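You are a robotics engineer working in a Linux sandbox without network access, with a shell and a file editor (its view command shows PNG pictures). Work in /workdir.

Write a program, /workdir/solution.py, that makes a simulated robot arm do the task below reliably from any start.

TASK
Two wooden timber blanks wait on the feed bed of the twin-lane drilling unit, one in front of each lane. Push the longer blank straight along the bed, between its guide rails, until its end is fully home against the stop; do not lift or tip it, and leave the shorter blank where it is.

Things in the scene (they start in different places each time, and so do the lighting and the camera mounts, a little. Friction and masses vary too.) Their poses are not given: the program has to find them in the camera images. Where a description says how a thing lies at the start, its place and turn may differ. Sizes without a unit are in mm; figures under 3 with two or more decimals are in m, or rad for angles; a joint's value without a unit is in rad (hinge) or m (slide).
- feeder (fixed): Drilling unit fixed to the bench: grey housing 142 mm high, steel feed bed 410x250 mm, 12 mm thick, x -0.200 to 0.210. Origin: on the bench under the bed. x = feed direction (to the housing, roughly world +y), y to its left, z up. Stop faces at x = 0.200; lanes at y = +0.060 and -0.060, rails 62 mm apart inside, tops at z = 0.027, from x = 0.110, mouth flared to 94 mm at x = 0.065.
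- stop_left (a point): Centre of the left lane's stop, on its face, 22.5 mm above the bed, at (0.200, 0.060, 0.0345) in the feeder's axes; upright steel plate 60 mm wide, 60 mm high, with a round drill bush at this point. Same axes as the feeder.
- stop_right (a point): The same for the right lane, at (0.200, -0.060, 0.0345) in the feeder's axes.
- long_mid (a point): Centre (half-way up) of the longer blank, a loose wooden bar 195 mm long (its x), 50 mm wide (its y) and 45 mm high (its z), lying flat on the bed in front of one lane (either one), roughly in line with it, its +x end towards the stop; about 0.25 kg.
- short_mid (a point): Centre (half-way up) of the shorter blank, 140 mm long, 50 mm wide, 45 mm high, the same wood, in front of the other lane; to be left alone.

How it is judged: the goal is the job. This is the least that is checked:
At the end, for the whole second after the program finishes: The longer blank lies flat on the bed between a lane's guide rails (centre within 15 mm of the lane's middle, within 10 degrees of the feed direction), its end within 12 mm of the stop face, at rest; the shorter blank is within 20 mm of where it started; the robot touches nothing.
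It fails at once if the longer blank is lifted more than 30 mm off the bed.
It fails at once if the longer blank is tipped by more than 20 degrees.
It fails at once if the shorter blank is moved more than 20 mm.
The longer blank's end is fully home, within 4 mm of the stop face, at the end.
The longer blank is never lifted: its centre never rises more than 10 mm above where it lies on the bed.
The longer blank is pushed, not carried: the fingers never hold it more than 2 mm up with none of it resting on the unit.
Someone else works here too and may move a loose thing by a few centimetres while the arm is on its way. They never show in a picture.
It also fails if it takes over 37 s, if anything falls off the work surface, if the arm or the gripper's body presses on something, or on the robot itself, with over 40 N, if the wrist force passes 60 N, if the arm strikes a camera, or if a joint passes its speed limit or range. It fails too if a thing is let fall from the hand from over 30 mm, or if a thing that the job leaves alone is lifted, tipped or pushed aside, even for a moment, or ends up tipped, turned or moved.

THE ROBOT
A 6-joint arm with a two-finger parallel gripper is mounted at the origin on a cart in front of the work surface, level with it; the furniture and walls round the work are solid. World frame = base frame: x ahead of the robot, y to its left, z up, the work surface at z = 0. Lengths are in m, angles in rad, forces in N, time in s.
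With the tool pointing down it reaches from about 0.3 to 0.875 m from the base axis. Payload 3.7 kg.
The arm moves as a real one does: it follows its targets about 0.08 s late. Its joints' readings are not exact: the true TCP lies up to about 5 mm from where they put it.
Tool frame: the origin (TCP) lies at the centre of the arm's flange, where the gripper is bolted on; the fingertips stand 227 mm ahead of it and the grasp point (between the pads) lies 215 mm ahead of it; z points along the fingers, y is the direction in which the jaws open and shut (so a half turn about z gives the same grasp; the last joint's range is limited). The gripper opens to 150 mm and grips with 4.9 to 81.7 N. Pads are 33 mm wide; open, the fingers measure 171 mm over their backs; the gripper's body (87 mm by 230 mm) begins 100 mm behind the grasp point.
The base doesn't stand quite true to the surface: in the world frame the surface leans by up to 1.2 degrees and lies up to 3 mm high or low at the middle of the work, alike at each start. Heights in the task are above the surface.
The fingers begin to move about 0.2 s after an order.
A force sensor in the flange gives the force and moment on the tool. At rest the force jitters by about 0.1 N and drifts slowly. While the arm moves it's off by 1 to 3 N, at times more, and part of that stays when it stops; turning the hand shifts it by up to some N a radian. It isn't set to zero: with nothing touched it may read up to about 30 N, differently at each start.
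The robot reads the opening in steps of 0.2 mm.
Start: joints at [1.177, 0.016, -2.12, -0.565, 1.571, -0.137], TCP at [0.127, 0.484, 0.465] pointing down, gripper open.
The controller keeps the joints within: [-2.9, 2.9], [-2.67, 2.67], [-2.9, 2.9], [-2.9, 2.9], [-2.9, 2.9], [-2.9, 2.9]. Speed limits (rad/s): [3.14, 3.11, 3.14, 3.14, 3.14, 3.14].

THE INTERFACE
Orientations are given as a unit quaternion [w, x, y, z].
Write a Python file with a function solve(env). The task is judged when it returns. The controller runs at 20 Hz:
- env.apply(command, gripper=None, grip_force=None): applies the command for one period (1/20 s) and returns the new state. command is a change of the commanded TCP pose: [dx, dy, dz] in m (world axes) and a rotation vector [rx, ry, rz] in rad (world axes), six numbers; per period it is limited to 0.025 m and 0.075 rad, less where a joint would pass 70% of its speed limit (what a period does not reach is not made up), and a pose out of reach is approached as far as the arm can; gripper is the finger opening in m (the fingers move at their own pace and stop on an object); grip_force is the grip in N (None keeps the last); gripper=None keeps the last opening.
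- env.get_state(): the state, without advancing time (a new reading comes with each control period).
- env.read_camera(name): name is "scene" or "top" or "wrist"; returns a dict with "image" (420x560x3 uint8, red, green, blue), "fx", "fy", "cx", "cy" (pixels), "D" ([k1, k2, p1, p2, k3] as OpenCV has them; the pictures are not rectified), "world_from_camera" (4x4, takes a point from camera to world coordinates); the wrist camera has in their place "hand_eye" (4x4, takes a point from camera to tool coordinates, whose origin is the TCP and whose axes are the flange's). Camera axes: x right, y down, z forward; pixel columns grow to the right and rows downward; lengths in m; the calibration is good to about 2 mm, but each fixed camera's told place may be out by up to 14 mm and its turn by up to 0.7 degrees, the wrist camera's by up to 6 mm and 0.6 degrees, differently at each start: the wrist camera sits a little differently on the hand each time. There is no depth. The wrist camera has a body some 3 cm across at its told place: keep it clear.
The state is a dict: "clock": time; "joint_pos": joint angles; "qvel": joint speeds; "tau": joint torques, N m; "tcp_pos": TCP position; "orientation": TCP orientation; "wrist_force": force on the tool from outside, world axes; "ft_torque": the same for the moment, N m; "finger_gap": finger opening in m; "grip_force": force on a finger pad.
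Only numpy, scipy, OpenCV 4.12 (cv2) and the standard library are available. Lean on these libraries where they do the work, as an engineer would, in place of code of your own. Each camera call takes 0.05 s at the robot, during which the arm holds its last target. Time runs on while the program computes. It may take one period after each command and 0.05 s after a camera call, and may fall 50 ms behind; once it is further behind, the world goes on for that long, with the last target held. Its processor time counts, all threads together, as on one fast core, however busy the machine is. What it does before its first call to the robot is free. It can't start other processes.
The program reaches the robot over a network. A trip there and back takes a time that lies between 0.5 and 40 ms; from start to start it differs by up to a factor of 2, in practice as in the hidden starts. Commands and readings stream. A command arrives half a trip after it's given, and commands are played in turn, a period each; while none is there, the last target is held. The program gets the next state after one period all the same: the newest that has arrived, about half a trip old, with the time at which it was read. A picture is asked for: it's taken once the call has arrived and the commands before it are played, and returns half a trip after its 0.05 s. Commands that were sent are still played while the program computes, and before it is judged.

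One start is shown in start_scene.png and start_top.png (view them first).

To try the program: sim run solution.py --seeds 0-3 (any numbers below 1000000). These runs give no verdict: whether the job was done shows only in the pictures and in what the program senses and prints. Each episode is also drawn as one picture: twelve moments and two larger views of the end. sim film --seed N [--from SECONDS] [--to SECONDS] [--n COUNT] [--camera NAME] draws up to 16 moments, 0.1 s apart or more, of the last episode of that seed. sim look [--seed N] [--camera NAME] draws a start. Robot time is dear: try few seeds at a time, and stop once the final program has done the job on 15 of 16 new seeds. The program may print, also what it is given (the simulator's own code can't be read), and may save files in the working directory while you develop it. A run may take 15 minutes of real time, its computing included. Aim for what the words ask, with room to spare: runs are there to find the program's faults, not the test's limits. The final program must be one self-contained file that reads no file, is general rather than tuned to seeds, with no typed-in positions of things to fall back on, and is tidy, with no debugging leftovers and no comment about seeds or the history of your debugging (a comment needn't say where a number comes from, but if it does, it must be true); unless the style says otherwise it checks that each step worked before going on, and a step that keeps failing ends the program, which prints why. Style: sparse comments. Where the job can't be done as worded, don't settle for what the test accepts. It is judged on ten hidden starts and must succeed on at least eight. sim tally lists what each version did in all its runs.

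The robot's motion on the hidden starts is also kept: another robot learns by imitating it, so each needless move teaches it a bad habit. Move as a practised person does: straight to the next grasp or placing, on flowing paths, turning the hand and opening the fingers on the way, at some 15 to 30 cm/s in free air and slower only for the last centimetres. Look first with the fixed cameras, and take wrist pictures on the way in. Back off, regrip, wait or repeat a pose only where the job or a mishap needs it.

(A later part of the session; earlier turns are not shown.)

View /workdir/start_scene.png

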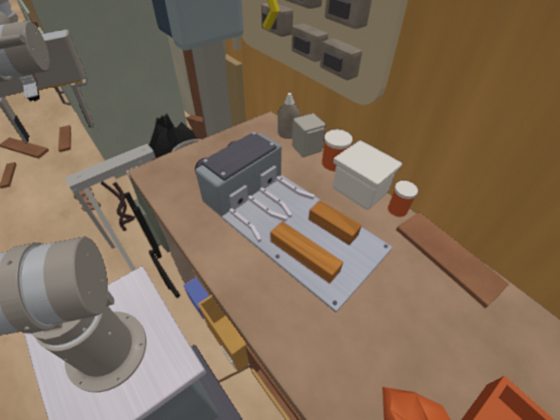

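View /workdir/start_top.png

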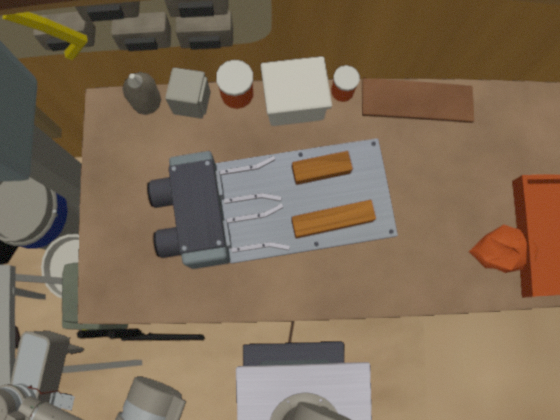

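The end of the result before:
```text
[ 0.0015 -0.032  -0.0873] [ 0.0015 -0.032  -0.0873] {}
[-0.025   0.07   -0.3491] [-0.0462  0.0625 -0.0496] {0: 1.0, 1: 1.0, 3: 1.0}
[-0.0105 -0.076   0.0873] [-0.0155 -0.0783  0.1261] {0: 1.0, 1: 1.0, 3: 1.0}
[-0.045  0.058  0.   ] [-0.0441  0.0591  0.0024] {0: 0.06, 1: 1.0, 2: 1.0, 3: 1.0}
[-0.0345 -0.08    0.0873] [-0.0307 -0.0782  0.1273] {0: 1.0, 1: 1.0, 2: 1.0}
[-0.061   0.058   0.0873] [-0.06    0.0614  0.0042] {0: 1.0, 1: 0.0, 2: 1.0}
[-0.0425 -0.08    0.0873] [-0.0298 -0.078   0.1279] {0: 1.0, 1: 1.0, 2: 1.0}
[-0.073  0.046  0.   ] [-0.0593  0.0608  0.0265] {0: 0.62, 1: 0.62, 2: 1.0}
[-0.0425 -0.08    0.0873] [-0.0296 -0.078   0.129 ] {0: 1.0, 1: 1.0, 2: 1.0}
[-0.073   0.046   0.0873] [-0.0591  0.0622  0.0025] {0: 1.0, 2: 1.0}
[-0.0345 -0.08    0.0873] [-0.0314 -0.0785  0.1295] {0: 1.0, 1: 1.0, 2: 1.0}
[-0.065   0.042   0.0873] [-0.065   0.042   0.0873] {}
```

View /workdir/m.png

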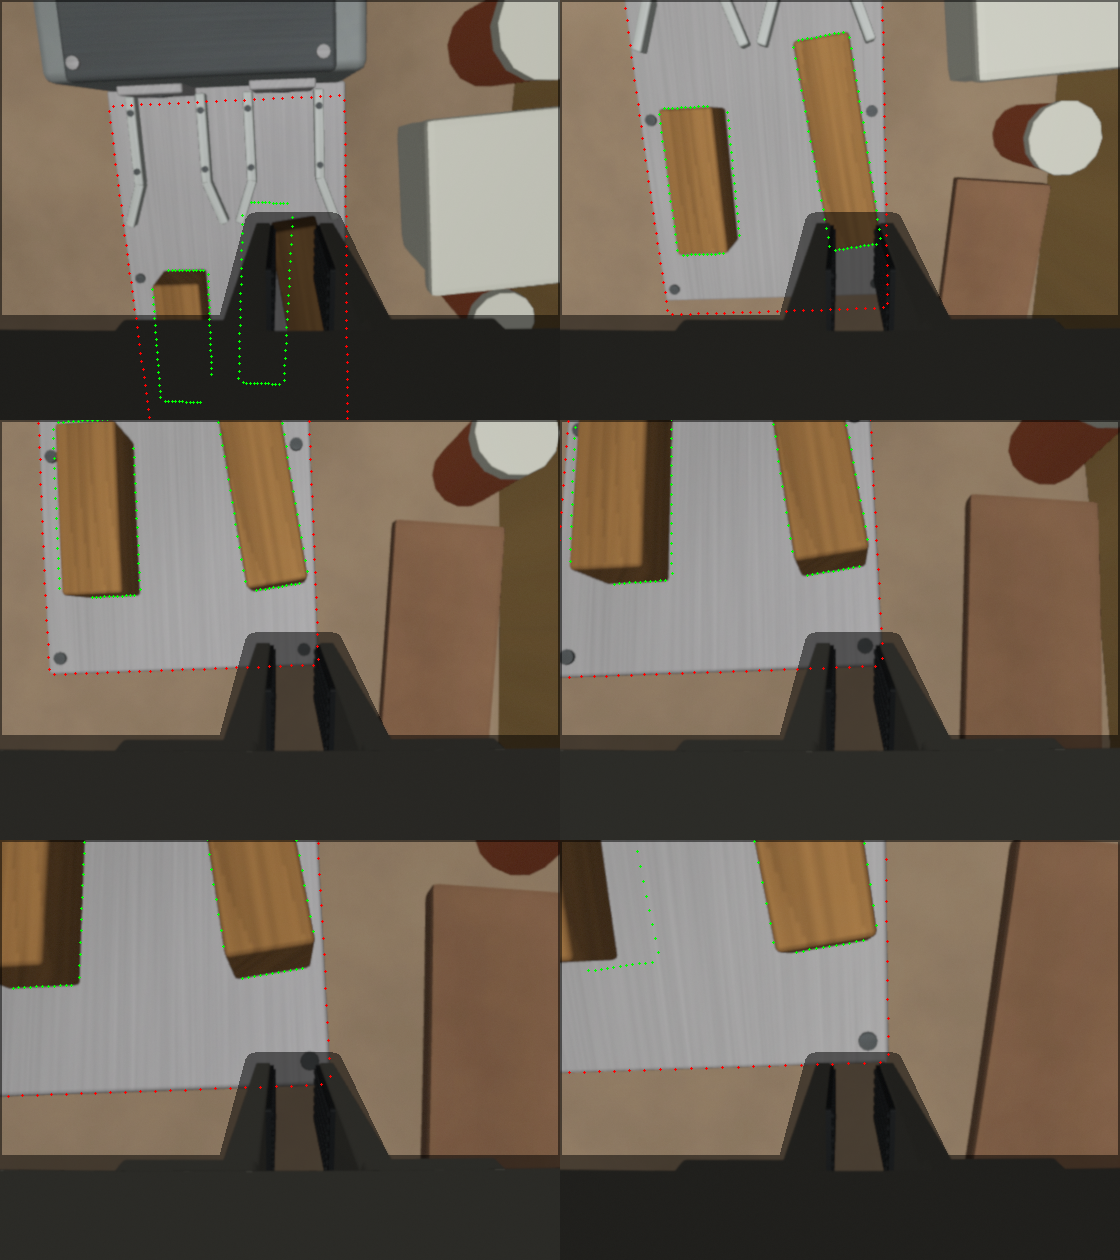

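```bash
cd /workdir; cat > solution.py <<'E'
"""Push the longer blank along the feed bed until it is home against its stop.

The blank is pushed from behind with both fingertips and steered into its lane. One that
lies too far out of line for that is first slid straight between the jaws, flat on the bed.
Blank poses are (x, y, yaw) in the feeder's axes.
"""
import cv2
import numpy as np
from scipy.optimize import least_squares
from scipy.spatial.transform import Rotation

cv2.setNumThreads(1)

BED_TOP = 0.012
BED = np.array([[-0.200, -0.125, 0.0], [0.210, 0.125, BED_TOP]])
LANE_Y, MOUTH_X, THROAT_X, STOP_X = 0.060, 0.065, 0.110, 0.200
MOUTH_WIDTH = 0.094
LONG, SHORT, WIDTH, HEIGHT = 0.195, 0.140, 0.050, 0.045
RIGHT, LEFT, REAR, FRONT = range(4)
BENCH_WARMTH = 0.2  # (red - blue) / (red + blue): steel is about 0, wood above 0.3

TIP = np.array([0.0165, 0.0, 0.227])  # leading edge of the fingertips, in tool axes
FINGER = 0.0105
PALM = np.array([[-0.021, -0.115, 0.06], [0.021, 0.115, 0.115]])

DT = 0.05
TILT = 0.09  # the fingers lean forward so that their tips touch first
WORK_Z = BED_TOP + 0.024
HOVER = 0.045  # above WORK_Z; clears the blanks
STANDOFF = 0.016
PUSH_GAP, STRADDLE_GAP = 0.020, 0.066
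PIVOT = 0.03  # a bar pushed at its end turns about a point this far ahead of its centre
PATH_STEP = 0.002
SEATED_FORCE, BUMP_FORCE = 6.0, 10.0
ATTEMPTS = 3


class Setback(Exception):
    """A step did not work."""


def rigid(rotation, position):
    pose = np.eye(4)
    pose[:3, :3], pose[:3, 3] = rotation, position
    return pose


def planar(x, y, yaw):
    c, s = np.cos(yaw), np.sin(yaw)
    return rigid([[c, -s, 0], [s, c, 0], [0, 0, 1]], [x, y, 0])


def spatial(p):
    return rigid(cv2.Rodrigues(p[3:])[0], p[:3])


def carry(pose, points):
    return points @ pose[:3, :3].T + pose[:3, 3]


def along(pose, distance):
    """The planar pose (or poses) moved forward along its own heading."""
    yaw = pose[..., 2]
    return pose + distance * np.stack([np.cos(yaw), np.sin(yaw), 0 * yaw], -1)


def tool_pose(state):
    turn = Rotation.from_quat(state["orientation"], scalar_first=True)
    return rigid(turn.as_matrix(), state["tcp_pos"])


def blank_box(length):
    return np.array([[-length / 2, -WIDTH / 2, BED_TOP], [length / 2, WIDTH / 2, BED_TOP + HEIGHT]])


# ---------------------------------------------------------------- seeing

class View:
    """A picture and the pose it was taken from."""

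    def __init__(self, shot, pose):
        self.shot = shot
        self.place(pose)
        red, _, blue = cv2.split(cv2.GaussianBlur(shot["image"], (3, 3), 0).astype(np.float32) + 1)
        self.warmth = (red - blue) / (red + blue)
        self.steel = -np.minimum(self.warmth, BENCH_WARMTH + 0.05)
        self.wood = blue / -500
        self.light = np.log(red)
        self.clear = np.zeros(red.shape, np.uint8)
        self.clear[2:-2, 2:-2] = 1

    def place(self, pose):
        self.eye, self.from_world = pose[:3, 3], np.linalg.inv(pose)

    def project(self, points, pose):
        p = carry(self.from_world @ pose, points)
        depth = np.maximum(p[..., 2], 1e-3)
        x, y = p[..., 0] / depth, p[..., 1] / depth
        k1, k2, p1, p2, k3 = self.shot["D"]
        r2 = np.minimum(x * x + y * y, 1.3)  # the lens model folds back far outside the picture
        gain = 1 + r2 * (k1 + r2 * (k2 + r2 * k3)) + 2 * (p1 * y + p2 * x)
        return np.stack([self.shot["fx"] * (x * gain + p2 * r2) + self.shot["cx"],
                         self.shot["fy"] * (y * gain + p1 * r2) + self.shot["cy"]], -1)

    def hide(self, box, pose, margin):
        corners = np.stack(np.meshgrid(*box.T), -1).reshape(-1, 3)
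        hull = cv2.convexHull(self.project(corners, pose).round().astype(np.int32))
        cv2.fillConvexPoly(self.clear, hull, 0)
        cv2.polylines(self.clear, [hull], True, 0, 2 * margin)

    def plan(self, pose, xs, ys, z):
        """A plane seen from above: -1 for steel, 0 for bench or unseen, 1 for wood."""
        pixels = self.project(np.stack(np.broadcast_arrays(xs, ys[:, None], z), -1), pose)
        warmth = (sample(self.warmth, pixels) - BENCH_WARMTH) / 0.12
        return np.clip(warmth, -1, 1) * sample(self.clear, pixels)


def sample(image, pixels):
    return cv2.remap(image, pixels.astype(np.float32), None, cv2.INTER_LINEAR)


def best_match(plan, step, reach, yaws, weight):
    """Best (score, column, row, yaw) of the template weight(x, y) over a plan view."""
    nx, ny = (int(r / step) for r in reach)
    gx, gy = np.meshgrid(np.arange(-nx, nx + 1) * step, np.arange(-ny, ny + 1) * step)
    found = []
    for yaw in yaws:
        c, s = np.cos(yaw), np.sin(yaw)
        template = weight(gx * c + gy * s, gy * c - gx * s).astype(np.float32)
        scores = cv2.matchTemplate(plan, template / np.abs(template).sum(), cv2.TM_CCORR)
        _, score, _, (column, row) = cv2.minMaxLoc(scores)
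        found.append((score, column + nx, row + ny, yaw))
    return max(found)


def outline(box, eye):
    """Points on the level edges of a box's silhouette, with their edges' directions and names."""
    facing = np.array([eye < box[0], eye > box[1]])
    points, directions, edges = [], [], []
    for axis, side, level in np.ndindex(2, 2, 2):
        other = 1 - axis
        if facing[side, other] != facing[level, 2]:
            count = int(8 + 70 * np.ptp(box[:, axis]))
            p = np.empty((count, 3))
            p[:, axis] = np.linspace(box[0, axis] + 0.005, box[1, axis] - 0.005, count)
            p[:, other], p[:, 2] = box[side, other], box[level, 2]
            points.append(p)
            directions.append(np.tile(np.eye(3)[axis], (count, 1)))
            edges.append(np.full(count, 2 * axis + side))
    return np.vstack(points), np.vstack(directions), np.concatenate(edges)


def find_steps(view, image, pixels, normals, span):
    """Along each normal, the steepest fall of the image: where it is, and its size."""
    offsets = np.arange(-span, span + 0.1, 0.5)
    rays = pixels[:, None] + offsets[:, None] * normals[:, None]
    profile, clear = sample(image, rays), sample(view.clear, rays)
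    falls = (profile[:, :-4] - profile[:, 4:]) * clear[:, :-4] * clear[:, 4:]
    size = falls.max(1)
    near = np.abs(np.arange(falls.shape[1]) - falls.argmax(1)[:, None]) <= 3
    weights = np.maximum(falls - 0.5 * size[:, None], 0) * near + 1e-9
    return pixels + normals * (weights @ offsets[2:-2] / weights.sum(1))[:, None], size


def fit_box(view, image, box, pose_of, spread, reaches, x_limit=np.inf):
    """Fit a box's silhouette to an image that is high inside it.

    pose_of maps a correction, of prior size spread, to the box's pose. Returns the
    correction, the edges in view and those of them that fit.
    """
    p = np.zeros(len(spread))
    for reach in reaches:
        pose = pose_of(p)
        points, directions, edges = outline(box, carry(np.linalg.inv(pose), view.eye))
        pixels = view.project(points, pose)
        tangents = view.project(points + 1e-3 * directions, pose) - pixels
        lengths = np.linalg.norm(tangents, axis=1)
        normals = tangents[:, ::-1] * [1, -1] / lengths[:, None]
        normals *= np.sign(((pixels - view.project(box.mean(0), pose)) * normals).sum(1))[:, None]
        flanks = pixels[:, None] + np.array([[-3], [3]]) * normals[:, None]
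        seen = sample(view.clear, flanks).all(1) & (points[:, 0] < x_limit)
        if seen.sum() < 8:
            return p, set(), set()
        per_mm = np.median(lengths[seen])
        found, size = find_steps(view, image, pixels, normals, 1 + max(3, int(reach * 1e3 * per_mm)))
        use = seen & (size > 0.04)
        tolerance = max(1.5, 2.5 * per_mm)

        def misfit(q):
            return ((view.project(points, pose_of(q)) - found) * normals).sum(1)

        def residuals(q):
            return np.r_[np.arcsinh(2 * misfit(q)[use] / tolerance), q / spread]

        p = least_squares(residuals, p, x_scale=spread, method="lm", xtol=1e-3, ftol=1e-3).x
    good = use & (np.abs(misfit(p)) < tolerance)
    in_view = {e for e in range(4) if (seen & (edges == e)).sum() >= 4}
    return p, in_view, {e for e in in_view if good[seen & (edges == e)].mean() >= 0.5}


def find_feeder(view):
    """Coarse pose of the feeder, from the rim of its steel bed on the bench."""
    step = 0.006
    xs, ys = np.arange(0.0, 1.05, step), np.arange(-0.65, 0.65, step)
    plan = 2 * np.abs(view.plan(np.eye(4), xs, ys, BED_TOP)) - 1

    def rim(x, y):
        outside = np.maximum(BED[0, 0] - x, np.abs(y) - BED[1, 1])
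        return -np.sign(outside) * (np.abs(outside) < 0.025) * (x < STOP_X - 0.01)

    _, column, row, yaw = best_match(plan, step, (0.26, 0.28), np.radians(range(60, 121, 3)), rim)
    return planar(xs[column], ys[row], yaw)


def fit_feeder(view, feeder, spread, reaches):
    """The feeder's refined pose, and the edges of its bed that fit."""
    p, _, fitted = fit_box(view, view.steel, BED, lambda q: feeder @ spatial(q), np.array(spread),
                           reaches, x_limit=STOP_X - 0.03)
    return feeder @ spatial(p), fitted


def fit_blank(view, feeder, length, guess):
    """A blank's refined pose, or None unless both sides, an end and all else in view fit."""
    p, in_view, fitted = fit_box(view, view.wood, blank_box(length),
                                 lambda q: feeder @ planar(*(guess + q)),
                                 np.array([0.01, 0.01, 0.1]), (0.018, 0.006, 0.004))
    return guess + p if fitted == in_view and fitted > {RIGHT, LEFT} else None


def find_blank(view, feeder, length, near, radius):
    """Search for a blank within radius of near; its pose or None."""
    step, reach = 0.004, np.array([length / 2 + 0.025, 0.09])
    xs, ys = (c + np.arange(-r, r, step) for c, r in zip(near, reach + radius))
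    plan = view.plan(feeder, xs, ys, BED_TOP + 0.8 * HEIGHT)

    def bar(x, y):
        outside = np.maximum(np.abs(x) - length / 2, np.abs(y) - WIDTH / 2)
        return np.clip(-outside / step, -1, 1) * (outside < 0.014)

    _, column, row, yaw = best_match(plan, step, reach, np.radians(range(-45, 46, 5)), bar)
    return fit_blank(view, feeder, length, np.array([xs[column], ys[row], yaw]))


def track_blank(view, feeder, length, last):
    pose = fit_blank(view, feeder, length, last)
    return pose if pose is not None else find_blank(view, feeder, length, last, 0.055)


class WristCamera:
    """Wrist pictures, with the camera's place on the hand corrected by the fingers in them."""

    def __init__(self, env):
        self.env = env
        span = np.arange(-0.009, 0.0091, 0.00075)
        self.shifts = np.stack(np.meshgrid(span, span, [0.0]), -1).reshape(-1, 3)
        self.votes = np.zeros(len(self.shifts))

    def look(self):
        shot = self.env.read_camera("wrist")
        state = self.env.get_state()
        tool, half = tool_pose(state), state["finger_gap"] / 2
        view = View(shot, tool @ shot["hand_eye"])
        self.vote(view, tool, half)
        view.place(tool @ rigid(np.eye(3), self.shifts[self.votes.argmax()]) @ shot["hand_eye"])
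        finger = np.array([[-TIP[0], half, PALM[1, 2]], [TIP[0], half + FINGER, TIP[2]]])
        for box in (finger, finger * [1, -1, 1], PALM):
            view.hide(box, tool, 7)
        return view

    def vote(self, view, tool, half):
        """Score each shift of the camera by how dark the fingers are inside their outline."""
        backs = [(TIP + [0, half + FINGER, -z], [0, 1, 0]) for z in np.linspace(0.004, 0.05, 6)]
        tips = [(TIP + [0, half + y, 0], [1, 0, 0]) for y in (0.003, 0.005, 0.007)]
        points, outward = (np.vstack([a, a * [1, -1, 1]]) for a in np.stack(backs + tips, 1))
        outer, inner = (
            sample(view.light, view.project(points + d * outward - self.shifts[:, None], tool))
            for d in (0.0007, -0.0007))
        self.votes += np.clip(outer - inner, -0.5, 0.5).sum(1)


# ---------------------------------------------------------------- planning

def steer(blank, lane):
    """The blank's poses, PATH_STEP apart, as it is pushed on to the lane's line and home."""
    x, y, yaw = along(blank, PIVOT)
    path = []
    while x + LONG / 2 - PIVOT < STOP_X + 0.03:
        path.append((x, y, yaw))
        drift = np.clip((lane - y) / 0.06, -0.08, 0.08)
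        x += PATH_STEP * np.cos(yaw)
        y += PATH_STEP * (np.sin(yaw) + drift)
        yaw += PATH_STEP * np.clip(60 * (np.arctan2(lane - y, 0.07) - yaw), -6, 6)
    return along(np.array(path), -PIVOT)


def distance_to_short(poses, short):
    local = (poses[..., :2] - short[:2]) @ planar(*short)[:2, :2]
    return np.linalg.norm(np.maximum(np.abs(local) - [SHORT / 2, WIDTH / 2], 0), axis=-1)


def can_steer(blank, short, lane):
    """Whether a push from behind enters the lane cleanly and keeps clear of the short blank."""
    play = (MOUTH_WIDTH - WIDTH) / 2
    nose = along(blank, LONG / 2)
    if nose[0] > MOUTH_X + 0.01 and abs(nose[1] - lane) < play:
        return True
    path = steer(blank, lane)
    noses = along(path, LONG / 2)
    noses = noses[noses[:, 0] > MOUTH_X - 0.005]
    allowed = np.interp(noses[:, 0], [MOUTH_X, THROAT_X], [play - 0.006, 0.009])
    spine = np.array([along(path, d) for d in np.linspace(-LONG / 2, LONG / 2, 7)])
    return bool(abs(blank[2]) < 0.3 and np.all(np.abs(noses[:, 1] - lane) < allowed)
                and distance_to_short(spine, short).min() > WIDTH / 2 + 0.012)


def grip_place(blank, short):
    """How far from its centre to straddle the blank so that the fingers miss the short one."""
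    def room(offset):
        jaws = np.array([along(blank, offset + d) for d in (-TIP[0], TIP[0])])
        return min(distance_to_short(jaws, short).min() - STRADDLE_GAP / 2 - FINGER, 0.008)

    offset = max((0.0, -0.025, 0.025, -0.05, 0.05, -0.075, 0.075), key=room)
    if room(offset) < 0.001:
        raise Setback("no room for a finger between the blanks")
    return offset


# ---------------------------------------------------------------- moving

class Arm:
    """Commands the hand by the leading edge of its fingertips."""

    def __init__(self, env):
        self.env = env
        self.state = env.get_state()
        tool = tool_pose(self.state)
        self.tip, self.turn = carry(tool, TIP), Rotation.from_matrix(tool[:3, :3])
        self.twist = np.zeros(6)
        self.opening = None
        self.tare()

    def tare(self):
        self.rest_force = np.array(self.state["wrist_force"])

    def force(self):
        return self.state["wrist_force"] - self.rest_force

    def actual_tip(self):
        return carry(tool_pose(self.env.get_state()), TIP)

    def go(self, tip, turn):
        spin = (turn * self.turn.inv()).as_rotvec()
        shift = tip - turn.apply(TIP) - self.tip + self.turn.apply(TIP)
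        self.state = self.env.apply(np.r_[shift, spin], self.opening, 10.0)
        self.twist = np.r_[tip - self.tip, spin] / DT
        self.tip, self.turn = tip, turn

    def drive(self, twist):
        """One period towards a wanted twist, with limited acceleration."""
        change = twist - self.twist
        excess = np.linalg.norm(change * [1, 1, 1, 0.15, 0.15, 0.15]) / (1.0 * DT)
        step = (self.twist + change / max(excess, 1)) * DT
        self.go(self.tip + step[:3], Rotation.from_rotvec(step[3:]) * self.turn)

    def work_jaws(self, opening, done, complaint):
        self.opening = opening
        for _ in range(30):
            self.go(self.tip, self.turn)
            if done(self.state):
                return
        raise Setback(complaint)

    def withdraw(self, back, up):
        """Back away from the work and curve upwards."""
        start, count = self.tip, int((0.5 + up / 0.25) / DT)
        for t in np.arange(1, count + 1) / count:
            self.go(start + back * ease(t / 0.4) + [0, 0, up * ease((t - 0.15) / 0.85)], self.turn)


def ease(t):
    t = np.clip(t, 0, 1)
    return t * t * (3 - 2 * t)


class Job:
    def __init__(self, env):
        self.env = env
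        self.arm, self.wrist = Arm(env), WristCamera(env)
        self.feeder, self.long, self.short = self.survey()
        self.lane = np.copysign(LANE_Y, self.long[1] - self.short[1])

    def survey(self):
        """The feeder and both blanks, from a fixed camera."""
        for name in ("top", "scene") * 2:
            shot = self.env.read_camera(name)
            view = View(shot, shot["world_from_camera"])
            feeder, edges = fit_feeder(view, find_feeder(view),
                                       [0.02, 0.02, 0.005, 0.005, 0.005, 0.1], (0.015, 0.005))
            if REAR not in edges or len(edges) < 2:
                continue
            long = find_blank(view, feeder, LONG, (-0.05, 0), 0.12)
            if long is None:
                continue
            view.hide(blank_box(LONG), feeder @ planar(*long), 1)
            short = find_blank(view, feeder, SHORT, (-0.05, 0), 0.12)
            if short is not None:
                return feeder, long, short
        raise Setback("the fixed cameras do not show the feeder with both blanks")

    def look(self, both=True):
        """Update the feeder and the blanks from a wrist picture; False if that fails."""
        view = self.wrist.look()
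        feeder, edges = fit_feeder(view, self.feeder, [0.01, 0.01, 0.003, 0.005, 0.005, 0.02],
                                   (0.035, 0.008, 0.004))
        long = track_blank(view, feeder, LONG, self.long) if edges & {LEFT, RIGHT} else None
        if long is None:
            return False
        self.feeder, self.long = feeder, long
        short = track_blank(view, feeder, SHORT, self.short) if both else None
        if short is not None and distance_to_short(long, short) > WIDTH / 2:
            self.short = short
        return True

    def hand(self, pose):
        """The fingertips' place and turn for working at a planar pose on the bed."""
        place = self.feeder @ planar(*pose)
        turn = Rotation.from_matrix(place[:3, :3]) * Rotation.from_euler("xy", [np.pi, -TILT])
        return carry(place, np.array([0, 0, WORK_Z])), turn

    def aim(self):
        """Where the fingers come down, and their opening: behind the blank or astride it."""
        if can_steer(self.long, self.short, self.lane):
            return along(self.long, -LONG / 2 - STANDOFF), PUSH_GAP
        return along(self.long, grip_place(self.long, self.short) + TIP[0]), STRADDLE_GAP

    def approach(self):
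        """Sweep over and down to the blank, re-aiming from wrist pictures on the way."""
        arm = self.arm
        pose, opening = self.aim()
        looked_from, sighted = None, False
        for _ in range(int(10 / DT)):
            tip, turn = self.hand(pose)
            offset, spin = tip - arm.tip, (turn * arm.turn.inv()).as_rotvec()
            height, distance = -offset[2], np.linalg.norm(offset)
            aside = np.linalg.norm(offset[:2]) + 0.04 * np.linalg.norm(spin)
            ready = abs(arm.state["finger_gap"] - opening) < 0.003
            if sighted and ready and distance < 0.005 and aside < 0.003:
                return pose, opening

            moved = np.inf if looked_from is None else np.linalg.norm(arm.tip - looked_from)
            if distance < 0.22 and height > 0.015 and moved > max(0.04, 0.8 * distance):
                looked_from, sighted = arm.tip, self.look()
                if not sighted and height < 0.075 and aside < 0.03:
                    raise Setback("lost sight of the longer blank")
                pose, opening = self.aim()
                continue

            if height > 0.8 * HOVER:
                arm.opening = opening
                arm.tare()
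            elif np.linalg.norm(arm.force()) > BUMP_FORCE:
                raise Setback("the fingers met something on the way down")

            # Sideways errors close faster than the height, so the path ends going straight down.
            floor = np.clip(6 * (aside - 0.004), 0, HOVER) if ready else HOVER
            free = np.clip((height + 0.005) / min(floor + 1e-6, 0.03), 0, 1) ** 2 if floor else 1
            drop = height - floor if height > floor else 5 * (height - floor)
            speed = min(0.28, 0.035 + 2 * (distance + floor))
            rate = speed / max(np.hypot(4 * free * aside, drop), 1e-6)
            closing = min(4 * rate, 7) * free
            arm.drive(np.r_[closing * offset[:2], -min(rate, 7) * drop, closing * spin])
        raise Setback("the hand did not reach the blank")

    def straighten(self, pose):
        """Slide the blank, flat on the bed between the jaws, into line with its lane."""
        arm = self.arm
        arm.work_jaws(WIDTH - 0.01, lambda s: s["grip_force"] > 4, "the jaws did not meet the blank")
        if abs(arm.state["finger_gap"] - WIDTH) > 0.006:
            raise Setback("the jaws did not close on the blank's sides")
        held_at = np.linalg.norm(pose[:2] - self.long[:2]) * np.sign(pose[0] - self.long[0])
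        start = self.long
        draw_back = np.clip(start[0] + LONG / 2 - (MOUTH_X - 0.03), 0, 0.015)
        change = np.array([-draw_back, self.lane - start[1], -start[2]])
        count = int(max(0.6, np.linalg.norm(change * [1, 1, LONG / 2]) / 0.06) / DT)
        lag = arm.tip - self.hand(pose)[0]
        arm.tare()
        for t in np.arange(1, count + 1) / count:
            self.long = start + change * ease(t)
            tip, turn = self.hand(along(self.long, held_at))
            arm.go(tip + lag, turn)
            if np.linalg.norm(arm.force()) > 1.5 * BUMP_FORCE:
                break
        arm.work_jaws(STRADDLE_GAP, lambda s: s["finger_gap"] > WIDTH + 0.005, "the jaws stay shut")

    def push(self):
        """Push the blank along its steered path until the stop is felt."""
        arm = self.arm
        path = steer(self.long, self.lane)
        travels = np.arange(len(path)) * PATH_STEP
        mouth, home = np.interp([MOUTH_X, STOP_X], along(path, LONG / 2)[:, 0], travels)

        def blank_at(travel):
            pose = np.array([np.interp(travel, travels, column) for column in path.T])
            return along(pose, min(travel, 0))

        travel, speed = -STANDOFF, 0.02
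        lag = arm.tip - self.hand(along(blank_at(travel), -LONG / 2))[0]
        feed = self.feeder[:3, 0]
        arm.tare()
        while travel < home + 0.015:
            cruise = 0.06 if travel < mouth + 0.008 else 0.12
            speed = min(speed + 0.4 * DT, cruise, max(0.012, 3 * (home - 0.004 - travel)))
            travel += speed * DT
            lag = 0.7 * lag
            tip, turn = self.hand(along(blank_at(travel), -LONG / 2))
            arm.go(tip + lag, turn)
            self.long = blank_at(max(travel, 0))
            resistance = -arm.force() @ feed
            if travel > home - 0.010 and resistance > SEATED_FORCE:
                return
            if np.linalg.norm(arm.force()) > BUMP_FORCE:
                raise Setback("the blank jammed short of the stop")
        raise Setback("the stop was not felt")

    def leave(self, up):
        self.arm.withdraw(-0.015 * self.feeder[:3, 0], up)

    def confirm(self):
        if not self.look(both=False):
            raise Setback("the blank is not in sight after the push")
        nose = along(self.long, LONG / 2)
        if abs(STOP_X - nose[0]) > 0.008 or abs(self.long[1] - self.lane) > 0.010:
            raise Setback("the blank is not home after the push")

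    def attempt(self):
        pose, opening = self.approach()
        if opening == STRADDLE_GAP:
            self.straighten(pose)
            if self.approach()[1] == STRADDLE_GAP:
                raise Setback("the blank is still out of line")
        self.push()
        self.leave(0.07)
        self.confirm()

    def recover(self):
        """Rise clear of the blanks and take a fresh look."""
        arm = self.arm
        if arm.state["grip_force"] > 1 and arm.opening < WIDTH < arm.state["finger_gap"] + 0.01:
            arm.work_jaws(STRADDLE_GAP, lambda s: s["grip_force"] < 1, "the jaws stay shut")
        self.leave(max(0.0, self.hand(self.long)[0][2] + 0.13 - arm.tip[2]))
        self.look()


def solve(env):
    try:
        job = Job(env)
        for _ in range(ATTEMPTS):
            try:
                job.attempt()
                print("The longer blank is home against the stop.")
                return
            except Setback as setback:
                print(f"Setback: {setback}.")
                job.recover()
        print(f"Stopped: the job failed {ATTEMPTS} times.")
    except Setback as setback:
        print(f"Stopped: {setback}.")
E
cat > devtail.py <<'E'

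import pickle,time
np.set_printoptions(precision=4,suppress=True,linewidth=200)
_solve=solve
class Spy:
    def __init__(s,env): s.env=env; s.log=[]; s.pics=[]
    def get_state(s): return s.env.get_state()
    def apply(s,*a):
        r=s.env.apply(*a); s.log.append((a,r)); return r
    def read_camera(s,n):
        b=s.env.get_state(); c=s.env.read_camera(n); s.pics.append((n,b,s.env.get_state(),c)); return c
def wrap(name):
    f=getattr(Job,name)
    def g(self,*a,**k):
        t=time.process_time()
        r=f(self,*a,**k)
        if name=='survey': print('survey',r[0][:3,3],r[1],r[2]); return r
        st=self.env.get_state()
        tip=carry(np.linalg.inv(self.feeder),carry(tool_pose(st),TIP))
        print('%5.2f %s'%(st['clock'],name),r if name=='look' else '','tip',tip,'L',self.long,*(('S',self.short,'F',self.feeder[:3,3],self.wrist.shifts[self.wrist.votes.argmax()][:2],'cpu %.3f'%(time.process_time()-t)) if name=='look' else ()))
        return r
    setattr(Job,name,g)
for n in ('survey','look','approach','straighten','push'): wrap(n)
def solve(env):
    spy=Spy(env)
    try: _solve(spy)
    finally:
        for n in ('top','scene'): spy.read_camera(n)
        fn='/workdir/d/run_%d.pkl'%int(time.time()*1000%1e10); print(fn)
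        pickle.dump((spy.log,spy.pics),open(fn,'wb'))
E
cat > dev.sh <<'E'
cat solution.py devtail.py > dev.py; sim run dev.py --seeds $1
E
sh dev.sh 3
```

```text
seed 3: ran (9.55 s, 0.05 s of it while the program computed)
  peaks (forces smoothed over 0.04 s; joint_speed as a share of its limit): {'wrist_N': 7.53, 'joint_speed': 0.28}
  printed:
    survey [ 0.5606 -0.1154  0.0059] [-0.0315 -0.0785  0.1286] [-0.0607  0.0597  0.0034]
     3.08 look True tip [-0.0067  0.0033  0.1921] L [-0.0297 -0.0778  0.1185] S [-0.0586  0.0591  0.0091] F [ 0.567  -0.1147 -0.0048] [0. 0.] cpu 0.026
     3.59 look False tip [-0.105  -0.0655  0.1637] L [-0.0297 -0.0778  0.1185] S [-0.0586  0.0591  0.0091] F [ 0.567  -0.1147 -0.0048] [ 0.     -0.0007] cpu 0.042
     3.96 look True tip [-0.155  -0.1017  0.1234] L [-0.0324 -0.0786  0.1263] S [-0.0612  0.0605  0.019 ] F [ 0.5574 -0.1022 -0.0149] [ 0.     -0.0007] cpu 0.031
     4.33 look True tip [-0.1478 -0.0947  0.0791] L [-0.031  -0.078   0.1291] S [-0.0612  0.0605  0.019 ] F [ 0.5565 -0.1002 -0.015 ] [ 0.     -0.0007] cpu 0.042
     4.78 approach  tip [-0.1431 -0.0927  0.0455] L [-0.031  -0.078   0.1291]
     7.33 push  tip [ 0.0035 -0.0602  0.0367] L [ 0.1029 -0.06    0.0016]
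     8.14 look True tip [-0.0082 -0.06    0.0943] L [ 0.1022 -0.06   -0.0004] S [-0.0612  0.0605  0.019 ] F [ 0.5581 -0.1007 -0.0009] [ 0.     -0.0007] cpu 0.027
    The longer blank is home against the stop.
    /workdir/d/run_9213455400.pkl
seed 3 drawn, picture: /workdir/pics/film_3_3.png
1 run
```

View /workdir/pics/film_3_3.png

```bash
cd /workdir; cat > show.py <<'E'
from solution import *
import pickle,sys,glob
np.set_printoptions(precision=4,suppress=True,linewidth=200)
log,pics=pickle.load(open(sys.argv[1],'rb'))
if len(sys.argv)>2:
  last=None
  for a,s in log:
    p=carry(tool_pose(s),TIP)
    v=0 if last is None else np.linalg.norm(p-last[0])/max(s['clock']-last[1],1e-3); last=(p,s['clock'])
    print('%.3f'%s['clock'],p,'v %.2f'%v,s['wrist_force'].round(1),'%.4f %.1f'%(s['finger_gap'],s['grip_force']))
im=[]
for n,b,a,c in pics:
    if n=='wrist': print(b['clock'],a['clock'],a['tcp_pos']-b['tcp_pos'],list(c)[-2:]); im.append(c['image'][...,::-1])
while len(im)%3: im.append(im[0]*0)
cv2.imwrite('m.png',np.vstack([np.hstack(im[i:i+3]) for i in range(0,len(im),3)]))
E
python3 show.py d/run_9213455400.pkl v
```

View /workdir/m.png

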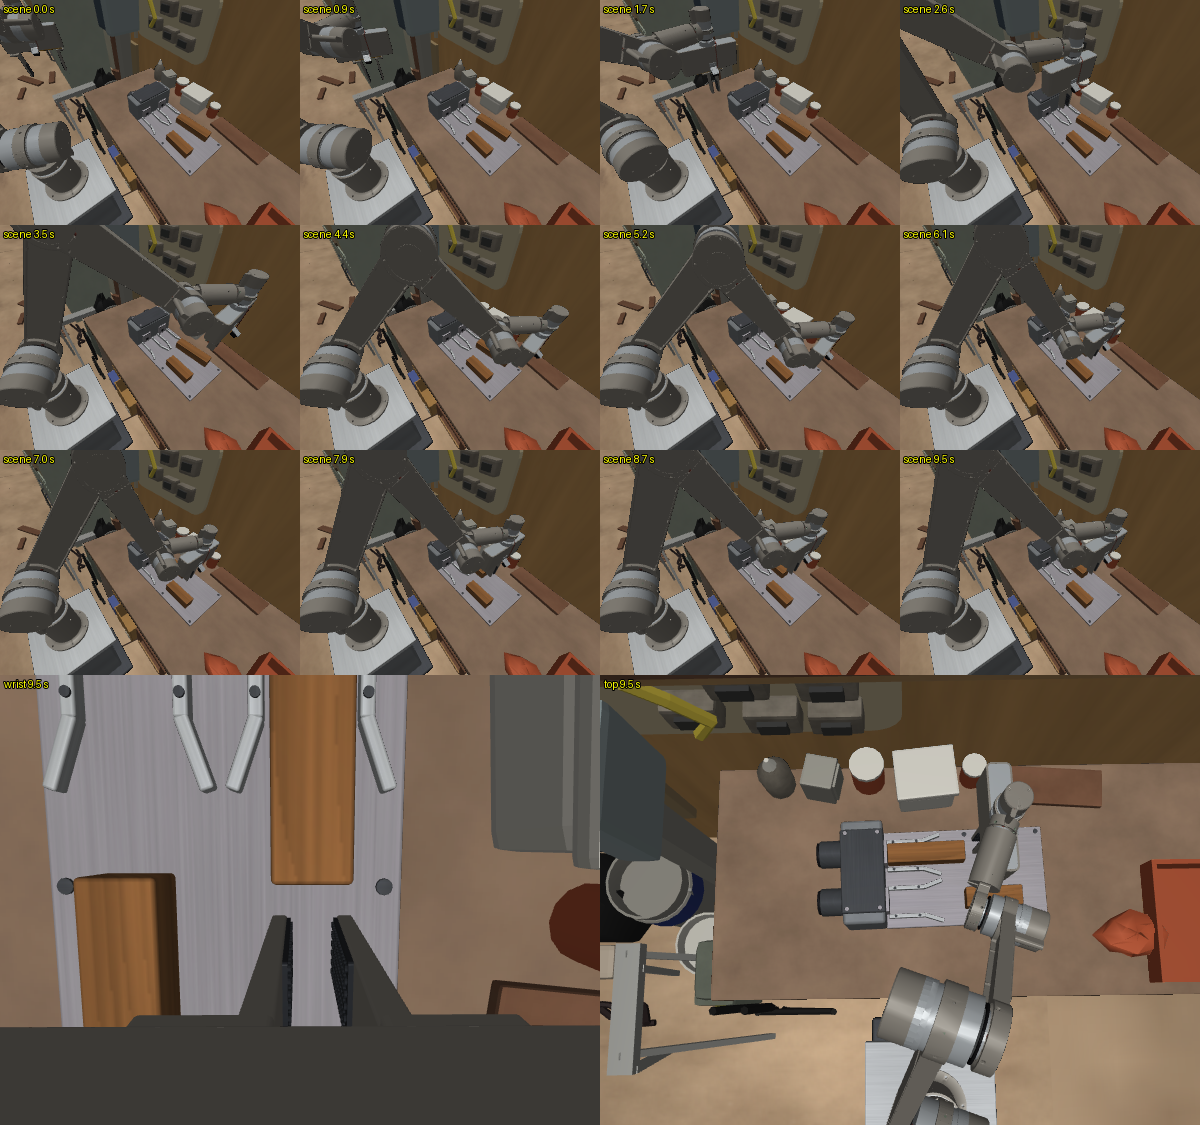

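```text
0.158 [0.131  0.4991 0.2379] v 0.00 [1.6 0.7 0.7] 0.1499 0.0
0.208 [0.1314 0.4985 0.238 ] v 0.01 [0.9 1.2 1.2] 0.1499 0.0
0.258 [0.1331 0.4962 0.2379] v 0.06 [1.  2.  0.9] 0.1499 0.0
0.308 [0.1362 0.4917 0.2376] v 0.11 [ 1.1  2.  -0.3] 0.1499 0.0
0.358 [0.1409 0.4848 0.2372] v 0.17 [ 1.   0.9 -0.7] 0.1471 0.0
0.408 [0.147  0.476  0.2366] v 0.22 [ 1.3  1.3 -0.3] 0.1404 0.0
0.458 [0.1542 0.4655 0.2361] v 0.25 [ 0.8 -0.7  0.2] 0.1322 0.0
0.508 [0.162  0.4542 0.2355] v 0.28 [ 0.8 -0.5  0.7] 0.1237 0.0
0.558 [0.17   0.4427 0.2351] v 0.28 [ 1.6 -0.1  1.1] 0.1149 0.0
0.608 [0.178  0.4313 0.2346] v 0.28 [1.1 0.5 0.9] 0.1060 0.0
0.658 [0.1859 0.42   0.2341] v 0.28 [1.7 0.7 0.3] 0.0972 0.0
0.708 [0.1938 0.4087 0.2335] v 0.28 [ 2.1  0.2 -0.3] 0.0883 0.0
0.758 [0.2017 0.3975 0.233 ] v 0.27 [ 0.9  0.  -0.1] 0.0795 0.0
0.808 [0.2096 0.3863 0.2324] v 0.27 [ 1.8  0.8 -1.1] 0.0706 0.0
0.858 [0.2175 0.3751 0.2319] v 0.27 [ 1.9  1.3 -0.4] 0.0618 0.0
0.908 [0.2254 0.364  0.2314] v 0.27 [ 1.8  1.1 -0.4] 0.0529 0.0
0.958 [0.2334 0.3529 0.2309] v 0.27 [ 1.9  0.6 -0.1] 0.0441 0.0
1.008 [0.2414 0.3417 0.2304] v 0.27 [ 2.1  0.3 -0.3] 0.0352 0.0
1.058 [0.2492 0.3305 0.2297] v 0.27 [ 2.1  0.8 -0.9] 0.0265 0.0
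1.108 [0.2571 0.3192 0.2291] v 0.27 [ 2.9  0.2 -0.3] 0.0223 0.0
1.158 [0.2649 0.3079 0.2284] v 0.27 [ 2.2  0.6 -0.3] 0.0209 0.0
1.208 [0.2728 0.2967 0.2277] v 0.27 [ 1.6 -0.4  0.3] 0.0204 0.0
1.258 [0.2806 0.2854 0.227 ] v 0.28 [ 1.7 -0.3 -0.2] 0.0202 0.0
1.308 [0.2884 0.274  0.2262] v 0.27 [2.5 0.3 0.4] 0.0200 0.0
1.358 [0.296  0.2627 0.2252] v 0.27 [ 1.5 -0.5  0.9] 0.0200 0.0
1.408 [0.3036 0.2513 0.2243] v 0.27 [ 2.4  0.1 -1. ] 0.0200 0.0
1.458 [0.3114 0.24   0.2236] v 0.27 [ 2.4 -0.2 -0.1] 0.0200 0.0
1.508 [0.3193 0.2288 0.2233] v 0.27 [ 1.2 -0.7 -0.3] 0.0200 0.0
1.558 [0.3273 0.2176 0.2228] v 0.27 [ 1.3 -0.  -0.1] 0.0200 0.0
1.608 [0.3349 0.2063 0.2218] v 0.27 [ 0.9 -0.4  1.4] 0.0200 0.0
1.658 [0.3423 0.1949 0.2206] v 0.27 [1.3 1.2 0.4] 0.0200 0.0
1.708 [0.35   0.1836 0.2196] v 0.27 [ 2.1 -0.1  0.5] 0.0200 0.0
1.758 [0.3578 0.1724 0.2188] v 0.27 [ 2.  -0.   1.1] 0.0200 0.0
1.808 [0.3656 0.1612 0.2179] v 0.27 [ 2.4 -0.7 -0.6] 0.0200 0.0
1.858 [0.3735 0.15   0.2171] v 0.27 [ 2.  -0.7  0.2] 0.0200 0.0
1.908 [0.3813 0.1388 0.2162] v 0.27 [ 1.7 -0.2 -0.4] 0.0200 0.0
1.958 [0.3891 0.1275 0.2153] v 0.27 [ 2.8 -1.1 -0.5] 0.0200 0.0
2.008 [0.3969 0.1163 0.2144] v 0.27 [ 1.3  0.9 -0.3] 0.0200 0.0
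2.058 [0.4048 0.1051 0.2134] v 0.27 [1.1 1.  0.2] 0.0200 0.0
2.108 [0.4126 0.0939 0.2125] v 0.27 [0.5 0.4 0.8] 0.0200 0.0
2.158 [0.4204 0.0827 0.2115] v 0.27 [1.2 0.2 0.4] 0.0200 0.0
2.208 [0.4282 0.0714 0.2105] v 0.27 [ 1.6  0.3 -0.1] 0.0200 0.0
2.258 [0.4361 0.0602 0.2094] v 0.27 [ 2.7  0.4 -0.3] 0.0200 0.0
2.308 [0.4439 0.049  0.2084] v 0.27 [ 2.4 -0.  -0.5] 0.0200 0.0
2.358 [0.4517 0.0378 0.2073] v 0.27 [ 2.1  0.6 -0.7] 0.0200 0.0
2.408 [0.4595 0.0266 0.2061] v 0.27 [ 1.8 -0.1  1.4] 0.0200 0.0
2.458 [0.4674 0.0154 0.205 ] v 0.27 [1.3 0.4 0.9] 0.0200 0.0
2.508 [0.4752 0.0042 0.2038] v 0.27 [ 1.  -0.2  0.1] 0.0200 0.0
2.558 [ 0.483  -0.007   0.2026] v 0.27 [1.1 0.6 0.6] 0.0200 0.0
2.608 [ 0.4909 -0.0183  0.2013] v 0.27 [ 1.8  0.5 -0.5] 0.0200 0.0
2.658 [ 0.4989 -0.0295  0.2001] v 0.28 [ 2.   0.2 -1.1] 0.0200 0.0
2.708 [ 0.5071 -0.0408  0.199 ] v 0.28 [ 1.8  0.3 -0.2] 0.0200 0.0
2.758 [ 0.515  -0.0521  0.1977] v 0.28 [1.7 0.5 1.2] 0.0200 0.0
2.808 [ 0.5228 -0.0633  0.1963] v 0.27 [ 1.9 -0.2 -0. ] 0.0200 0.0
2.858 [ 0.5306 -0.0745  0.1947] v 0.27 [ 1.8 -0.1  0.3] 0.0200 0.0
2.908 [ 0.5384 -0.0856  0.1931] v 0.27 [ 0.9  0.4 -1.4] 0.0200 0.0
2.958 [ 0.5462 -0.0968  0.1914] v 0.27 [ 2.4  0.1 -0.4] 0.0200 0.0
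3.008 [ 0.554  -0.108   0.1896] v 0.28 [ 1.2 -0.  -0.1] 0.0200 0.0
3.125 [ 0.5679 -0.128   0.1858] v 0.21 [ 1.3 -0.2  0.3] 0.0200 0.0
3.175 [ 0.571  -0.1323  0.1844] v 0.11 [ 0.1  3.1 -0.2] 0.0200 0.0
3.225 [ 0.5771 -0.1401  0.183 ] v 0.20 [0.4 0.5 0.2] 0.0200 0.0
3.275 [ 0.5855 -0.1504  0.1813] v 0.27 [1.1 1.8 0.1] 0.0200 0.0
3.325 [ 0.5944 -0.1614  0.1789] v 0.29 [ 1.5 -0.2  0.8] 0.0200 0.0
3.375 [ 0.6028 -0.1723  0.1758] v 0.28 [ 1.3 -0.1  0.3] 0.0200 0.0
3.425 [ 0.6109 -0.1831  0.1724] v 0.28 [0.7 0.7 0.6] 0.0200 0.0
3.475 [ 0.619  -0.1936  0.1686] v 0.28 [2.  0.8 0.9] 0.0200 0.0
3.525 [ 0.627  -0.2041  0.1646] v 0.28 [1.3 0.5 0.4] 0.0200 0.0
3.642 [ 0.6406 -0.2224  0.1552] v 0.21 [ 1.6 -0.7  0.2] 0.0200 0.0
3.692 [ 0.6437 -0.2264  0.1521] v 0.12 [0.1 1.8 0.7] 0.0200 0.0
3.742 [ 0.6494 -0.233   0.1481] v 0.19 [2.2 1.2 2.9] 0.0200 0.0
3.792 [ 0.6554 -0.2405  0.1416] v 0.23 [2.3 0.5 1.3] 0.0200 0.0
3.842 [ 0.6605 -0.247   0.1328] v 0.24 [ 2.1 -0.6  1.3] 0.0200 0.0
3.892 [ 0.6637 -0.2515  0.1222] v 0.24 [ 2.6 -0.4  1.1] 0.0200 0.0
4.008 [ 0.6638 -0.2535  0.1006] v 0.19 [ 1.8 -0.3 -1.5] 0.0200 0.0
4.058 [ 0.6644 -0.2536  0.0972] v 0.07 [ 1.9 -0.7  1.6] 0.0200 0.0
4.108 [ 0.6646 -0.2534  0.093 ] v 0.08 [ 2.6 -0.8  2.2] 0.0200 0.0
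4.158 [ 0.6628 -0.2515  0.0868] v 0.13 [ 2.8 -0.   0.9] 0.0200 0.0
4.208 [ 0.6603 -0.249   0.0796] v 0.16 [2.3 0.8 0.9] 0.0200 0.0
4.258 [ 0.6583 -0.2468  0.0722] v 0.16 [1.9 0.5 0.1] 0.0200 0.0
4.375 [ 0.6555 -0.2442  0.0592] v 0.12 [ 1.  -0.3 -0.3] 0.0200 0.0
4.425 [ 0.6562 -0.2442  0.0574] v 0.04 [1.3 0.  1.3] 0.0200 0.0
4.475 [ 0.6569 -0.2438  0.0548] v 0.05 [1.7 0.3 2.1] 0.0200 0.0
4.525 [ 0.6565 -0.2428  0.0505] v 0.09 [1.7 0.1 1.4] 0.0200 0.0
4.575 [ 0.6556 -0.2417  0.0454] v 0.11 [1.3 0.7 0.5] 0.0200 0.0
4.625 [ 0.6548 -0.2409  0.0405] v 0.10 [1.2 1.4 0.4] 0.0200 0.0
4.675 [ 0.6544 -0.2404  0.0362] v 0.09 [ 1.1  0.4 -0. ] 0.0200 0.0
4.725 [ 0.6543 -0.2402  0.0327] v 0.07 [1.5 0.6 0.1] 0.0200 0.0
4.775 [ 0.6543 -0.2401  0.0297] v 0.06 [ 1.1  0.3 -0.2] 0.0200 0.0
4.825 [ 0.6544 -0.2401  0.0271] v 0.05 [1.2 0.8 0.5] 0.0200 0.0
4.875 [ 0.6543 -0.2394  0.0251] v 0.04 [ 1.8  0.3 -0.1] 0.0200 0.0
4.925 [ 0.6539 -0.2375  0.0236] v 0.05 [ 1.9 -0.6 -0.6] 0.0200 0.0
4.975 [ 0.6533 -0.2345  0.0224] v 0.07 [ 0.9  0.1 -0.4] 0.0200 0.0
5.025 [ 0.6525 -0.2311  0.0212] v 0.07 [ 2.4 -0.3 -0.5] 0.0200 0.0
5.075 [ 0.6518 -0.2278  0.0206] v 0.07 [ 3.1 -0.6 -0. ] 0.0200 0.0
5.125 [ 0.6515 -0.2248  0.0206] v 0.06 [ 2.3 -0.8  0. ] 0.0200 0.3
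5.175 [ 0.6517 -0.2217  0.0207] v 0.06 [ 1.7 -1.  -1.3] 0.0200 0.3
5.225 [ 0.6521 -0.2187  0.0209] v 0.06 [ 1.8 -1.  -0.8] 0.0200 0.3
5.275 [ 0.6524 -0.2157  0.0212] v 0.06 [ 1.9 -0.5 -0.8] 0.0200 0.3
5.325 [ 0.6522 -0.2124  0.0213] v 0.07 [ 2.6 -1.5 -0.1] 0.0200 0.3
5.375 [ 0.6511 -0.2084  0.0213] v 0.08 [ 2.7 -1.5 -0.5] 0.0200 0.3
5.425 [ 0.6491 -0.2035  0.0213] v 0.11 [ 2.4 -0.9  0.3] 0.0200 0.4
5.475 [ 0.6464 -0.1978  0.0213] v 0.13 [ 2.1 -0.6  0. ] 0.0200 0.4
5.525 [ 0.6432 -0.192   0.0214] v 0.13 [ 2.5 -0.4  0. ] 0.0200 0.4
5.575 [ 0.6399 -0.1863  0.0214] v 0.13 [ 2.5 -0.6  0.6] 0.0200 0.3
5.625 [ 0.6366 -0.1805  0.0214] v 0.13 [ 2.1 -0.9  0.4] 0.0200 0.3
5.675 [ 0.6335 -0.1748  0.0215] v 0.13 [ 2.3 -1.   1.4] 0.0200 0.3
5.725 [ 0.6306 -0.1691  0.0215] v 0.13 [ 1.8 -1.1  1.6] 0.0200 0.3
5.775 [ 0.6281 -0.1633  0.0215] v 0.13 [ 2.5 -1.2  0.2] 0.0200 0.3
5.825 [ 0.6259 -0.1575  0.0216] v 0.12 [ 2.3 -0.6 -0.1] 0.0200 0.3
5.875 [ 0.624  -0.1517  0.0216] v 0.12 [ 1.3  0.1 -0.6] 0.0200 0.3
5.925 [ 0.6225 -0.1458  0.0217] v 0.12 [ 0.7 -0.  -0. ] 0.0200 0.3
5.975 [ 0.6212 -0.1398  0.0217] v 0.12 [ 2.2 -0.3  0.3] 0.0200 0.3
6.025 [ 0.6202 -0.1339  0.0218] v 0.12 [ 1.1 -0.2  0.2] 0.0200 0.3
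6.075 [ 0.6194 -0.1283  0.0218] v 0.11 [ 2.  -0.6  0.7] 0.0200 0.3
6.125 [ 0.6189 -0.1234  0.0218] v 0.10 [ 1.5 -0.6  0.5] 0.0200 0.3
6.175 [ 0.6185 -0.1193  0.0219] v 0.08 [ 1.7 -0.8  1.2] 0.0200 0.4
6.225 [ 0.6182 -0.1159  0.0219] v 0.07 [ 1.1 -0.8  0.8] 0.0200 0.4
6.275 [ 0.618  -0.1131  0.0219] v 0.06 [ 1.9 -0.7  0.8] 0.0200 0.4
6.325 [ 0.6178 -0.1107  0.0219] v 0.05 [ 1.8 -0.5  1.1] 0.0200 0.4
6.375 [ 0.6177 -0.1087  0.0219] v 0.04 [ 1.8 -0.3  0.4] 0.0200 0.4
6.425 [ 0.6175 -0.107   0.0219] v 0.03 [ 1.9 -1.1  1.1] 0.0200 0.4
6.475 [ 0.6174 -0.1055  0.0219] v 0.03 [ 1.6 -1.1  1.3] 0.0200 0.4
6.525 [ 0.6172 -0.1043  0.0219] v 0.03 [ 1.4 -0.6  1.2] 0.0200 0.4
6.575 [ 0.6171 -0.1032  0.0219] v 0.02 [ 1.8 -0.4  1.5] 0.0200 0.4
6.625 [ 0.6171 -0.1023  0.0219] v 0.02 [ 1.9 -0.1  1.6] 0.0200 0.4
6.675 [ 0.617  -0.1015  0.0219] v 0.02 [ 1.8 -0.5  1.8] 0.0200 0.4
6.725 [ 0.6169 -0.1008  0.0219] v 0.01 [ 2.  -0.4  1.4] 0.0200 0.4
6.775 [ 0.6169 -0.1001  0.0219] v 0.01 [ 1.8 -0.6  1.7] 0.0200 0.4
6.825 [ 0.6169 -0.0995  0.0219] v 0.01 [ 1.4 -1.   1. ] 0.0200 0.4
6.875 [ 0.6168 -0.0989  0.0219] v 0.01 [ 1.3 -0.9  1.2] 0.0200 0.4
6.925 [ 0.6168 -0.0983  0.0219] v 0.01 [ 1.5 -0.8  1. ] 0.0200 0.4
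6.975 [ 0.6167 -0.0977  0.0219] v 0.01 [ 1.4 -0.8  1. ] 0.0200 0.4
7.025 [ 0.6167 -0.0971  0.0219] v 0.01 [ 1.3 -1.4  1.1] 0.0200 0.4
7.075 [ 0.6166 -0.0964  0.0219] v 0.01 [ 1.4 -1.5  1.4] 0.0200 0.4
7.125 [ 0.6166 -0.0958  0.0219] v 0.01 [ 1.6 -1.5  0.7] 0.0200 0.4
7.175 [ 0.6166 -0.0952  0.0219] v 0.01 [ 1.5 -1.5  1. ] 0.0200 0.4
7.225 [ 0.6165 -0.0948  0.022 ] v 0.01 [ 2.4 -4.2  0.9] 0.0200 2.0
7.275 [ 0.6165 -0.0948  0.022 ] v 0.00 [ 1.7 -5.6  0.2] 0.0200 2.6
7.325 [ 0.6164 -0.0947  0.022 ] v 0.00 [ 1.8 -7.7  0. ] 0.0200 3.5
7.375 [ 0.6163 -0.0947  0.022 ] v 0.00 [ 1.2 -8.4  0.3] 0.0200 4.0
7.425 [ 0.6162 -0.0947  0.022 ] v 0.00 [ 1.4 -7.4  0.1] 0.0200 3.6
7.475 [ 0.6162 -0.0949  0.022 ] v 0.00 [ 1.7 -1.8 -1.2] 0.0200 0.9
7.525 [ 0.6162 -0.0958  0.0221] v 0.02 [ 2.3  0.6 -0.4] 0.0200 0.0
7.575 [ 0.6158 -0.0986  0.0227] v 0.06 [ 2.2 -0.  -1. ] 0.0200 0.0
7.625 [ 0.6156 -0.102   0.0253] v 0.09 [ 2.   0.2 -1.5] 0.0200 0.0
7.675 [ 0.6158 -0.1049  0.0303] v 0.12 [ 1.8 -0.6 -0.3] 0.0200 0.0
7.725 [ 0.6162 -0.1065  0.0372] v 0.14 [ 1.6 -1.4 -0.6] 0.0200 0.0
7.775 [ 0.6165 -0.1069  0.0451] v 0.16 [ 1.2 -0.8 -1. ] 0.0200 0.0
7.825 [ 0.6167 -0.107   0.0536] v 0.17 [ 1.5 -0.7  0.1] 0.0200 0.0
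7.875 [ 0.617  -0.1071  0.0622] v 0.17 [ 1.7 -0.5  0.5] 0.0200 0.0
7.925 [ 0.6172 -0.1072  0.0706] v 0.17 [1.4 0.1 1.1] 0.0200 0.0
7.975 [ 0.6175 -0.1073  0.0782] v 0.15 [ 1.4  0.6 -0.1] 0.0200 0.0
8.025 [ 0.6178 -0.1074  0.0848] v 0.13 [1.4 0.2 1.9] 0.0200 0.0
8.075 [ 0.618  -0.1075  0.0899] v 0.10 [ 1.9 -0.2  0.9] 0.0200 0.0
3.0083 3.075 [ 0.01   -0.0144 -0.0024] ['D', 'hand_eye']
3.525 3.5917 [ 0.0101 -0.0133 -0.006 ] ['D', 'hand_eye']
3.8917 3.9583 [ 0.002  -0.003  -0.0147] ['D', 'hand_eye']
4.2583 4.325 [-0.0014  0.0015 -0.009 ] ['D', 'hand_eye']
8.075 8.1417 [ 0.0001 -0.      0.0035] ['D', 'hand_eye']
```

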